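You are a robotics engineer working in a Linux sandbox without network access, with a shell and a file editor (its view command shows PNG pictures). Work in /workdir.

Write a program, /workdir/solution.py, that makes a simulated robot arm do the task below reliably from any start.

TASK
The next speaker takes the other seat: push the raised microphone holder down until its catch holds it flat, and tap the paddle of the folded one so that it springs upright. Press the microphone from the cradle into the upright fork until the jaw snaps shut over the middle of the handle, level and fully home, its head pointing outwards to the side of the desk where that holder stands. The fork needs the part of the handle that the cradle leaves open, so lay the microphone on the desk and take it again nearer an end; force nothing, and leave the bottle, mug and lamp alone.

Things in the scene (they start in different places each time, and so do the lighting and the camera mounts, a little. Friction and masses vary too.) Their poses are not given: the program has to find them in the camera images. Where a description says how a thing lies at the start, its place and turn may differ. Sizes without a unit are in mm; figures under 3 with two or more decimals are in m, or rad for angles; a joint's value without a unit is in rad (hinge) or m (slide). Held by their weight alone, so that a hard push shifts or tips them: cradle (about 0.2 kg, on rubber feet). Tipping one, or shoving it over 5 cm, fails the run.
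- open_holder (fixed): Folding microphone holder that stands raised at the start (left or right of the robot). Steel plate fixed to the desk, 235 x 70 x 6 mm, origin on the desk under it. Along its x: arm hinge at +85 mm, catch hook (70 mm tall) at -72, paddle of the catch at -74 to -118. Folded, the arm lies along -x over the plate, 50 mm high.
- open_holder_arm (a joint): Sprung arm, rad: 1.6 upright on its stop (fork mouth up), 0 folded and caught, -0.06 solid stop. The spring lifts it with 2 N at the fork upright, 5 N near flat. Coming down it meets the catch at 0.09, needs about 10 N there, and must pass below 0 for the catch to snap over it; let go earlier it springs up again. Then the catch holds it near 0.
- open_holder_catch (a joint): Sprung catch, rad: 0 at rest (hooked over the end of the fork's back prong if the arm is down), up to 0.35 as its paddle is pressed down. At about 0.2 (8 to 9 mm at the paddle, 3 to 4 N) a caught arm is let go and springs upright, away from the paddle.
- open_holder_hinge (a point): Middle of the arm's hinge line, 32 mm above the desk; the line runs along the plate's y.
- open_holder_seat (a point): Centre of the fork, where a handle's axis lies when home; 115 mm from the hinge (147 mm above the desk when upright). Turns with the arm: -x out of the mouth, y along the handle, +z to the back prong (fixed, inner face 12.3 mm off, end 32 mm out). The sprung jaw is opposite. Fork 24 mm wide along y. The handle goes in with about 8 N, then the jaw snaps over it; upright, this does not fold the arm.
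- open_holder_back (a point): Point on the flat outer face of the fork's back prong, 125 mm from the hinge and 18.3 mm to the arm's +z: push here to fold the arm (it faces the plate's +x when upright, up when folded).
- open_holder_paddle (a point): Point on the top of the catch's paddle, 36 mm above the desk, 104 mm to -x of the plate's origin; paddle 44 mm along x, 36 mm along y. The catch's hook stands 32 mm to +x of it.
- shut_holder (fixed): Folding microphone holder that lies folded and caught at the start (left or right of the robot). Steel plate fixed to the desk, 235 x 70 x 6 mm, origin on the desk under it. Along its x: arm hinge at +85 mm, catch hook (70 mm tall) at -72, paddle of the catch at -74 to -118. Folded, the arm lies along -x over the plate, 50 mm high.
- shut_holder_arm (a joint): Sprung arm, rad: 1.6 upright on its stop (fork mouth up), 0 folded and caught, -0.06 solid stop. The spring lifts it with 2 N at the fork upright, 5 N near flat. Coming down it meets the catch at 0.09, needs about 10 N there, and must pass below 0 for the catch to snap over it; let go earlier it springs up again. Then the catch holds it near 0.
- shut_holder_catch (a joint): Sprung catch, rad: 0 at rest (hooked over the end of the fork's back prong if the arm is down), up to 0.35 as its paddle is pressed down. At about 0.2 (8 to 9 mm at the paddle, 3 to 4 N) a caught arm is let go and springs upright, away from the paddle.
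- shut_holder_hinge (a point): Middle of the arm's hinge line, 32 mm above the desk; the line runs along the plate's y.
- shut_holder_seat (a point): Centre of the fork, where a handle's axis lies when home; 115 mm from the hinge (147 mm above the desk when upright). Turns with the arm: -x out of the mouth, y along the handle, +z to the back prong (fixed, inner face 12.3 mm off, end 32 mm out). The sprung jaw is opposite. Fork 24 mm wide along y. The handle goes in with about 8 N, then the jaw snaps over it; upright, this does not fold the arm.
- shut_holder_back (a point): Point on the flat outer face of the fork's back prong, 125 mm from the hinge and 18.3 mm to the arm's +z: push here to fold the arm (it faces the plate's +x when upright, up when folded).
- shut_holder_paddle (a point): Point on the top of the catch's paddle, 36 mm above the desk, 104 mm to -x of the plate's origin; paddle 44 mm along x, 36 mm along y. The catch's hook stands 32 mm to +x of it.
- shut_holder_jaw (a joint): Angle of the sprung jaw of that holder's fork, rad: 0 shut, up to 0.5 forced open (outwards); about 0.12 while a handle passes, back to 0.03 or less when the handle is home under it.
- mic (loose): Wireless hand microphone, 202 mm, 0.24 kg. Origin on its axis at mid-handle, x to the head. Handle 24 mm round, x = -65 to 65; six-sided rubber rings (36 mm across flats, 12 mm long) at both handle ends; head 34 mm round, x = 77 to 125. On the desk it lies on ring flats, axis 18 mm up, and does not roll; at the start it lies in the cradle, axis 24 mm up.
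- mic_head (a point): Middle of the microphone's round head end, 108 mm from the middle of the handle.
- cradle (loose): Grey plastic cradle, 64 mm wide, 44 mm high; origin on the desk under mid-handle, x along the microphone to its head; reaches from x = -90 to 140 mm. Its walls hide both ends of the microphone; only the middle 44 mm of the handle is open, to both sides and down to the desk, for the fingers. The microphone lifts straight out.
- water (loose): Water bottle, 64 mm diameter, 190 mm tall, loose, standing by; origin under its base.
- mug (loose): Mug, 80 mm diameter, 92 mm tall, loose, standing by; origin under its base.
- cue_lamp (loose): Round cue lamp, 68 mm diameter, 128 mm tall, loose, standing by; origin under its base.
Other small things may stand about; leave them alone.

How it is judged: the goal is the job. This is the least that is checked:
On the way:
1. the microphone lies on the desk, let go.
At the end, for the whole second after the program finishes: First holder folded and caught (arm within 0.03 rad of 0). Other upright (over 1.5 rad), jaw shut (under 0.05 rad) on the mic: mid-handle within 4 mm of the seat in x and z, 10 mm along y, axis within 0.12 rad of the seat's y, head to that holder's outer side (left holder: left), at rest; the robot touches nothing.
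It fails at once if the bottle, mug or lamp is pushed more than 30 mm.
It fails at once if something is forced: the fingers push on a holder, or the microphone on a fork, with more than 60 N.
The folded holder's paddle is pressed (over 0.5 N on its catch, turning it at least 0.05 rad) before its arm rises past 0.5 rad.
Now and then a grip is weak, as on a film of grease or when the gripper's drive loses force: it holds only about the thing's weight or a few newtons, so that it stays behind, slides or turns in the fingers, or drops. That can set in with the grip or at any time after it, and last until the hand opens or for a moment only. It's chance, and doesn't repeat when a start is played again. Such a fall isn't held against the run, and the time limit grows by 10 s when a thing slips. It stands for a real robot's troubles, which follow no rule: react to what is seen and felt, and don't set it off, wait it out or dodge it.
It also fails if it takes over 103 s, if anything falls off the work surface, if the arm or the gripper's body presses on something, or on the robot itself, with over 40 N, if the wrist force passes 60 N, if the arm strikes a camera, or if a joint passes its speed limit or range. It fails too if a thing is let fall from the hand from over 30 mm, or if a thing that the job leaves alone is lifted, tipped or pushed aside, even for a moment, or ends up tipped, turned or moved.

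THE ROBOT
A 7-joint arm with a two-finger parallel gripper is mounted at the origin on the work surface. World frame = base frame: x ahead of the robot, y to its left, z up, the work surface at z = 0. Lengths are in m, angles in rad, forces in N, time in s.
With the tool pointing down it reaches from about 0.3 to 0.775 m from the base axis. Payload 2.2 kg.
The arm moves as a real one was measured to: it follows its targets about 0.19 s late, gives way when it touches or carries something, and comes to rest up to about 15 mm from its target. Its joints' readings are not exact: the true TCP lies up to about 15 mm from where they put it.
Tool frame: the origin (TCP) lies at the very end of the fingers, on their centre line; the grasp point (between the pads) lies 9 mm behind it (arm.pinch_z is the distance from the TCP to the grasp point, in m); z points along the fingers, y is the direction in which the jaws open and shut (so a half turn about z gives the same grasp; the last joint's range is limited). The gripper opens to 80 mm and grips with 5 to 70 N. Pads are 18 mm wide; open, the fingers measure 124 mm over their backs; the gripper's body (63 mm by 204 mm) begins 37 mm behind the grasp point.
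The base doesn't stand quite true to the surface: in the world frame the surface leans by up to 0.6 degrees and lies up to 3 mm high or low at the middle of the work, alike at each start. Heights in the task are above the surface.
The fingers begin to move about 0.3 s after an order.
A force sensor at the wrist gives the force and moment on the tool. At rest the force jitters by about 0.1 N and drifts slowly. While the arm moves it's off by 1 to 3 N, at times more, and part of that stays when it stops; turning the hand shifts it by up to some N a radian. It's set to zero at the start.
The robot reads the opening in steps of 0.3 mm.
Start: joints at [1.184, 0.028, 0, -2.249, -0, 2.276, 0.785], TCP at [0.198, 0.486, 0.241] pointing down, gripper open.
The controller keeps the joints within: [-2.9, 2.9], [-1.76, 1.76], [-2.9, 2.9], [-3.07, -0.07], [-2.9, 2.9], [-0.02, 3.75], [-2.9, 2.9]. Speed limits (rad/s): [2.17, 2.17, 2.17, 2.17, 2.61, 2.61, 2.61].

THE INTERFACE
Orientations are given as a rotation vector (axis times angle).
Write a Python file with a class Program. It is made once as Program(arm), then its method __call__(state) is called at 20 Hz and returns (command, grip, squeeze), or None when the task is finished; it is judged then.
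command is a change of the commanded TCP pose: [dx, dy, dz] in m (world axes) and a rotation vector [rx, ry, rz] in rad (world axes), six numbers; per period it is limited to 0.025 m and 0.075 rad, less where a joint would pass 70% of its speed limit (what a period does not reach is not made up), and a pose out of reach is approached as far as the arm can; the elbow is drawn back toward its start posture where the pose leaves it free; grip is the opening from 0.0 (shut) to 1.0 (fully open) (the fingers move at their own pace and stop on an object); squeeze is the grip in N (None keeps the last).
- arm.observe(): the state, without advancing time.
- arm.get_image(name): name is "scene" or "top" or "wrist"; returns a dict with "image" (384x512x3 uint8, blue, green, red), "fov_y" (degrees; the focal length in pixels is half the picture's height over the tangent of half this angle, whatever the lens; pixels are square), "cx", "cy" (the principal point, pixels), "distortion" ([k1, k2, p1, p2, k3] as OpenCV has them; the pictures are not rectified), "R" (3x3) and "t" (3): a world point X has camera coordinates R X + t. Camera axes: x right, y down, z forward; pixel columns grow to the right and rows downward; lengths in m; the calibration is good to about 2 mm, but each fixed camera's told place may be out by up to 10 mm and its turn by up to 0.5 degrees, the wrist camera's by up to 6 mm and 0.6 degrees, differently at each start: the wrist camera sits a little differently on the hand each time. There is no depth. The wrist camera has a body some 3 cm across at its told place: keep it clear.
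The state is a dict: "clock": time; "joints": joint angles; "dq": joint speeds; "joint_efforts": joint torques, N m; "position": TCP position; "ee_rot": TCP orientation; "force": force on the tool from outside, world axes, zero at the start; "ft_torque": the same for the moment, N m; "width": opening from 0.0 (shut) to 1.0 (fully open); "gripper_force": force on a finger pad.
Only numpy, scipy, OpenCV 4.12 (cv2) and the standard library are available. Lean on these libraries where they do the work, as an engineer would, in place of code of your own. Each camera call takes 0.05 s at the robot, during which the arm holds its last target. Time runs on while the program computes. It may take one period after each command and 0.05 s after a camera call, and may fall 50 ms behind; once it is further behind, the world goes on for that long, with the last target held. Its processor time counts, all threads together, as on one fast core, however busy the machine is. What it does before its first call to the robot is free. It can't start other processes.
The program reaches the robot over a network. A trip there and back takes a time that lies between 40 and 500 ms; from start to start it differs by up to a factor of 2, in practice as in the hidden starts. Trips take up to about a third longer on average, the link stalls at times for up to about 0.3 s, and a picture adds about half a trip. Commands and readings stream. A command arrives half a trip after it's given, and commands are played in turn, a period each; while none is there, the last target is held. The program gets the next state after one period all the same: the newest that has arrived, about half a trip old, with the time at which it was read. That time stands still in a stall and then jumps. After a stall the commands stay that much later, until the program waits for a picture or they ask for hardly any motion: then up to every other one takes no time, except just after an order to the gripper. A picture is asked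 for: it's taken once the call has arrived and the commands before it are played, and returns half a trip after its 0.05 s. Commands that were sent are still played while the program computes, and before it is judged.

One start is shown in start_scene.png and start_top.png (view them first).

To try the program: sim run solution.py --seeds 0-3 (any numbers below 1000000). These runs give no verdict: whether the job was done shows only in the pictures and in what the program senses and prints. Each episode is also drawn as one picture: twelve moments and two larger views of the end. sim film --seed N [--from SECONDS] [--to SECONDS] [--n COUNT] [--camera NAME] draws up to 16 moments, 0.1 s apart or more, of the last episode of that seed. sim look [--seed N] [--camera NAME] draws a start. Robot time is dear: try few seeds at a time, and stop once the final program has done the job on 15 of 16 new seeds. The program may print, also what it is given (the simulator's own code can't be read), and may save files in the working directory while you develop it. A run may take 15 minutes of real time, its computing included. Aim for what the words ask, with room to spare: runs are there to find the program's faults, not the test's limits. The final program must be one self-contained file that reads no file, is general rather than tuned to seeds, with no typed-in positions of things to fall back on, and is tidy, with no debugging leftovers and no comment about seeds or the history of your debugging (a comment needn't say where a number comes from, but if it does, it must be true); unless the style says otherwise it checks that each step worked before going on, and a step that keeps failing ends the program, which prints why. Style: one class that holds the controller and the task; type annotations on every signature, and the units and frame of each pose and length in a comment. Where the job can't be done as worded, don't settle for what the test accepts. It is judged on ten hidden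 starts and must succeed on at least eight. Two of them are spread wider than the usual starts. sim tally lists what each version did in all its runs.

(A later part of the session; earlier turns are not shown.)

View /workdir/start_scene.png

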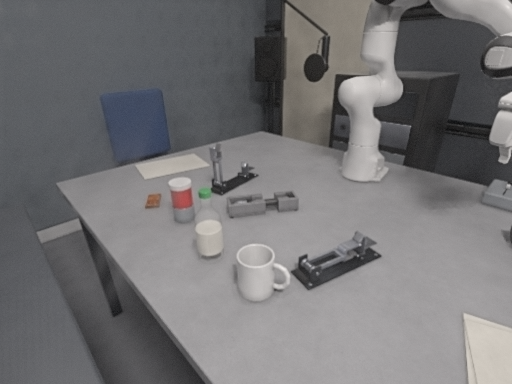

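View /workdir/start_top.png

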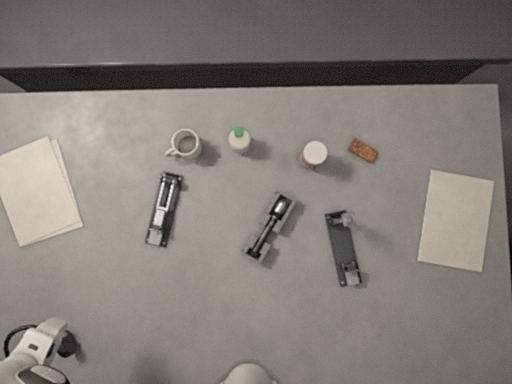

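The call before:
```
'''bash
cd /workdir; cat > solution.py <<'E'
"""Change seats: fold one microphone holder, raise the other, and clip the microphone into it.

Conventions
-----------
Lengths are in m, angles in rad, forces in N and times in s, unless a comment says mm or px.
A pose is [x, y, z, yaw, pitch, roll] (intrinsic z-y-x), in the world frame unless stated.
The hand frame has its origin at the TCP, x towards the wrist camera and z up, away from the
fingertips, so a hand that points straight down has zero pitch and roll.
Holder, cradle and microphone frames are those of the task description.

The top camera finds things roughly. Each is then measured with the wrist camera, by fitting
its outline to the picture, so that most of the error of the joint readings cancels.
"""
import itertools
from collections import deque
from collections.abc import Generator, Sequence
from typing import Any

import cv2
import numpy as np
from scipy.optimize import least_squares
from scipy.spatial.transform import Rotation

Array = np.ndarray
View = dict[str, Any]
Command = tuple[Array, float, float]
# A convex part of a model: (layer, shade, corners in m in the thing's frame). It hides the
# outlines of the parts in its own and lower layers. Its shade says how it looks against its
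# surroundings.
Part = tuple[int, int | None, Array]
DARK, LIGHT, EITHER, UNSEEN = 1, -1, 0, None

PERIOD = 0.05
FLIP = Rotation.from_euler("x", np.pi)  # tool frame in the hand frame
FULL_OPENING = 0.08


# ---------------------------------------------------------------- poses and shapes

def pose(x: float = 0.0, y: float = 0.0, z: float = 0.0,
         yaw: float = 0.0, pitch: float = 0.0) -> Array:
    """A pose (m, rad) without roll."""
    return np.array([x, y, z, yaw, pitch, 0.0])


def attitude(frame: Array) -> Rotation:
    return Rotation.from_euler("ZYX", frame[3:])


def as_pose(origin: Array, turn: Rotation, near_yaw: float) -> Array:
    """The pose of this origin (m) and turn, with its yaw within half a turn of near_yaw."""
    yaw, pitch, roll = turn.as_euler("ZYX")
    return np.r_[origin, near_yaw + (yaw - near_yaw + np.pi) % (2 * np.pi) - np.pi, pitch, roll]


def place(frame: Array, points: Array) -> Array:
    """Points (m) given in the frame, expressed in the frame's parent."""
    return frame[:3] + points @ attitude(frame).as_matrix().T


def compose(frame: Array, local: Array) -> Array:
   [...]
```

View /workdir/m.png

View /workdir/m2.png

```text
41 the wrist camera does not see the fingertips [-0.0035 -0.0038 -0.0013  0.0012  0.      0.0008]
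[-2.5651  0.2934  0.5545 -1.481   0.1556 -1.0788] [3.0051 2.1846 2.3977 2.9037 0.0768 2.0623] 7.78830648829212
[-0.0062 -0.0022  0.0017  0.0032  0.0003  0.0025] [ 0.0701  0.0119  0.0915 -1.5715 -0.0013  2.8062] 0.07233047485351562
0 [ 0.4963  0.2917  0.0021 -0.379  -0.0027 -0.0003] 0.7511546015739441 0.9329268292682927 0.16731858253479004 0.13141243159770966
  seat [-1.8975 -0.0965 -0.026   0.0731  2.7022  0.2633] [ 0.5762  0.2598  0.1493 -0.3789  0.      0.    ]
2 [ 0.4942  0.2928  0.0001 -0.3822 -0.0012  0.0012] 0.8398315906524658 0.9318181818181818 0.17440152168273926 0.053264155983924866
  seat [-2.8007  1.3929 -0.0181  0.0345  1.1775 -1.1568] [ 0.5739  0.2621  0.1471 -0.3822  0.      0.    ]
3 [ 0.4941  0.2926 -0.0001 -0.3834 -0.001   0.0011] 0.8400940299034119 0.9451219512195121 0.1976473331451416 0.046538714319467545
  seat [-2.7053  1.3506 -0.0163  0.0819  1.0246 -1.0938] [ 0.5738  0.2617  0.147  -0.3833  0.      0.    ]
6 [ 0.495   0.2934  0.0008 -0.3872 -0.0012  0.0022] 0.8844752311706543 0.8961038961038961 0.15895318984985352 0.021921029314398766
9 [ 0.5243 -0.1999  0.0007  0.1343  0.0031  0.0004] 0.823877215385437 0.8609625668449198 0.18535494804382324 0.424441933631897
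7 [ 0.6049 -0.0571  0.0024 -0.4156 -0.0007 -0.    ] 0.7972421646118164 0.8333333333333334 0.19957375526428223 0.35905545949935913
8 [ 0.5919 -0.0444  0.0016 -0.3944  0.001  -0.0003] 0.5063066482543945 0.4973821989528796 0.23375844955444336 0.3631088137626648
0 [ 0.0005  0.0013  0.      0.0141 -0.0028 -0.0524 -0.0014  0.0001  0.    ]
1 [ 0.0002 -0.0011  0.      0.0197  0.0014 -0.0524  0.0117  0.0049  0.    ]
5 [ 0.001   0.0015  0.     -0.0009 -0.      0.      0.0457 -0.0055  0.    ]
7 [ 0.002   0.0013  0.     -0.0236  0.0097  0.     -0.0009  0.0012  0.0524]
10 [-0.0004  0.0007  0.      0.0174 -0.0001  0.      0.0049 -0.0019  0.    ]
11 [-0.0006  0.0008  0.     -0.0018  0.0001  0.0524  0.0178 -0.002   0.    ]
16 [0.0024 0.002  0.     0.0143 0.0035 0.     0.0009 0.0014 0.    ]
22 [ 0.0008 -0.0018  0.     -0.0244 -0.0044  0.     -0.0045  0.      0.    ]
23 [ 0.0004  0.0015  0.      0.0055 -0.004   0.     -0.0224  0.0046 -0.0524]
30 [ 0.0014  0.0002  0.     -0.0062 -0.002   0.     -0.0138 -0.0047  0.0524]
31 [-0.0012  0.0014  0.      0.0176 -0.0077  0.0524 -0.0007 -0.0009  0.    ]
32 [ 0.0017  0.0019 -0.0524 -0.0258  0.0076  0.     -0.0043 -0.0031 -0.0524]
33 [ 0.0017  0.0011  0.     -0.0196 -0.0053  0.      0.0123  0.0011  0.    ]
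36 [ 0.0038 -0.0006  0.     -0.0266  0.0038  0.      0.0039 -0.0012  0.    ]
37 [ 0.0004  0.0003  0.      0.0148 -0.004   0.      0.0226  0.0025  0.    ]
42 [ 0.0006  0.0007  0.     -0.0272  0.003   0.0524  0.0018 -0.0004  0.    ]
43 [ 0.0002 -0.0004  0.      0.0113  0.0028 -0.0524  0.0126 -0.0011  0.    ]
44 [ 0.0012 -0.0006  0.     -0.0267 -0.0112  0.      0.0118 -0.0006  0.    ]
47 [ 0.0019  0.0007  0.     -0.0035  0.002   0.     -0.0287 -0.008   0.    ]
58 [-0.0011  0.0008  0.      0.0231 -0.0108  0.      0.0034 -0.0006  0.    ]
60 [ 0.0023  0.0027  0.      0.0128 -0.0066  0.     -0.0025  0.0074  0.    ]
61 [-0.0015 -0.      0.     -0.0237 -0.0074 -0.0524 -0.0019  0.0014  0.    ]
62 [ 0.0009  0.0031  0.      0.0168  0.0001 -0.0524 -0.0027 -0.0004  0.    ]
65 [ 0.0001  0.0006  0.     -0.0025 -0.001   0.      0.0183 -0.0036  0.    ]
71 [-0.0001 -0.0006  0.0524 -0.0182 -0.0015 -0.0524 -0.0055 -0.0053  0.    ]
73 [ 0.0005  0.0006 -0.0524  0.0199  0.0034  0.      0.0022  0.0001  0.    ]
75 [-0.0019  0.0001 -0.0524 -0.0241  0.0017  0.      0.0036  0.001   0.    ]
76 [-0.0009 -0.0009 -0.0524  0.0028  0.0015  0.      0.0179 -0.0048  0.0524]
77 [-0.001   0.0005  0.     -0.0028 -0.0044  0.1047  0.0161  0.0067  0.    ]
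79 [-0.001  -0.0003  0.     -0.0261  0.007   0.     -0.0063  0.0079  0.    ]
83 [ 0.0021 -0.0013  0.      0.0149 -0.002   0.0524 -0.0034 -0.0021 -0.0524]
87 [-0.0019  0.0009  0.      0.0038  0.0006  0.      0.0165  0.0069 -0.0524]
88 [-0.0021  0.0011  0.     -0.0281 -0.0085  0.      0.0204 -0.0026 -0.0524]
89 [-0.      0.0007  0.      0.013  -0.0005  0.     -0.0012  0.007   0.    ]
92 [-0.0005  0.0002  0.     -0.0203  0.005  -0.0524  0.0018  0.0063  0.    ]
94 [ 0.0014 -0.0019  0.     -0.0265 -0.0048  0.      0.0136  0.009   0.    ]
95 [-0.0023 -0.0013  0.      0.0165  0.004   0.      0.0028  0.0066  0.    ]
98 [-0.0005  0.0009  0.     -0.0185  0.005   0.      0.0037 -0.0005  0.    ]
99 [ 0.0019 -0.0005  0.      0.0046  0.0011  0.      0.004  -0.0215  0.1571]
100 [ 0.0012  0.0007  0.      0.0341 -0.0026 -0.0524  0.0049 -0.0046  0.    ]
101 [ 0.0006  0.0006  0.      0.1059 -0.1685  0.2094  0.0154 -0.0024  0.    ]
102 [ 0.0012  0.0014  0.     -0.0286  0.0192  0.      0.0006 -0.0033 -0.0524]
103 [ 0.0019 -0.0015  0.     -0.0248 -0.0023  0.     -0.001   0.0014  0.0524]
109 [ 0.0001  0.0002  0.     -0.0132 -0.0003  0.      0.0023  0.0009  0.    ]
114 [ 0.0019  0.0004  0.     -0.0299 -0.0006 -0.0524  0.0204  0.0014  0.    ]
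120 [ 0.0019  0.0007  0.     -0.0242  0.0062  0.      0.0148 -0.0048  0.    ]
121 [-0.0008  0.0005  0.     -0.0305  0.0064  0.0524 -0.0034 -0.002   0.    ]
122 [-0.0016 -0.0012  0.0524 -0.0244 -0.0098  0.0524 -0.0012  0.0017  0.    ]
124 [-0.0001 -0.0002  0.      0.0179  0.0082  0.     -0.0027  0.0005  0.    ]
127 [ 0.0012 -0.      0.     -0.0021 -0.0004  0.      0.0157  0.0023  0.    ]
128 [-0.0008 -0.0023  0.      0.0176  0.0037  0.      0.0017  0.0012  0.    ]
129 [ 0.0005 -0.0009  0.0524  0.0154  0.0063  0.      0.0005 -0.0001  0.    ]
133 [ 0.0022  0.0004  0.      0.0144 -0.0019 -0.0524  0.0022  0.      0.    ]
136 [ 0.0019 -0.0001  0.0524  0.0019 -0.0012  0.      0.0169 -0.0038  0.    ]
139 [ 0.0004 -0.0017  0.     -0.0308  0.0056  0.     -0.0002 -0.0003  0.    ]
3.4321088790893555 0.05565381050109863
```

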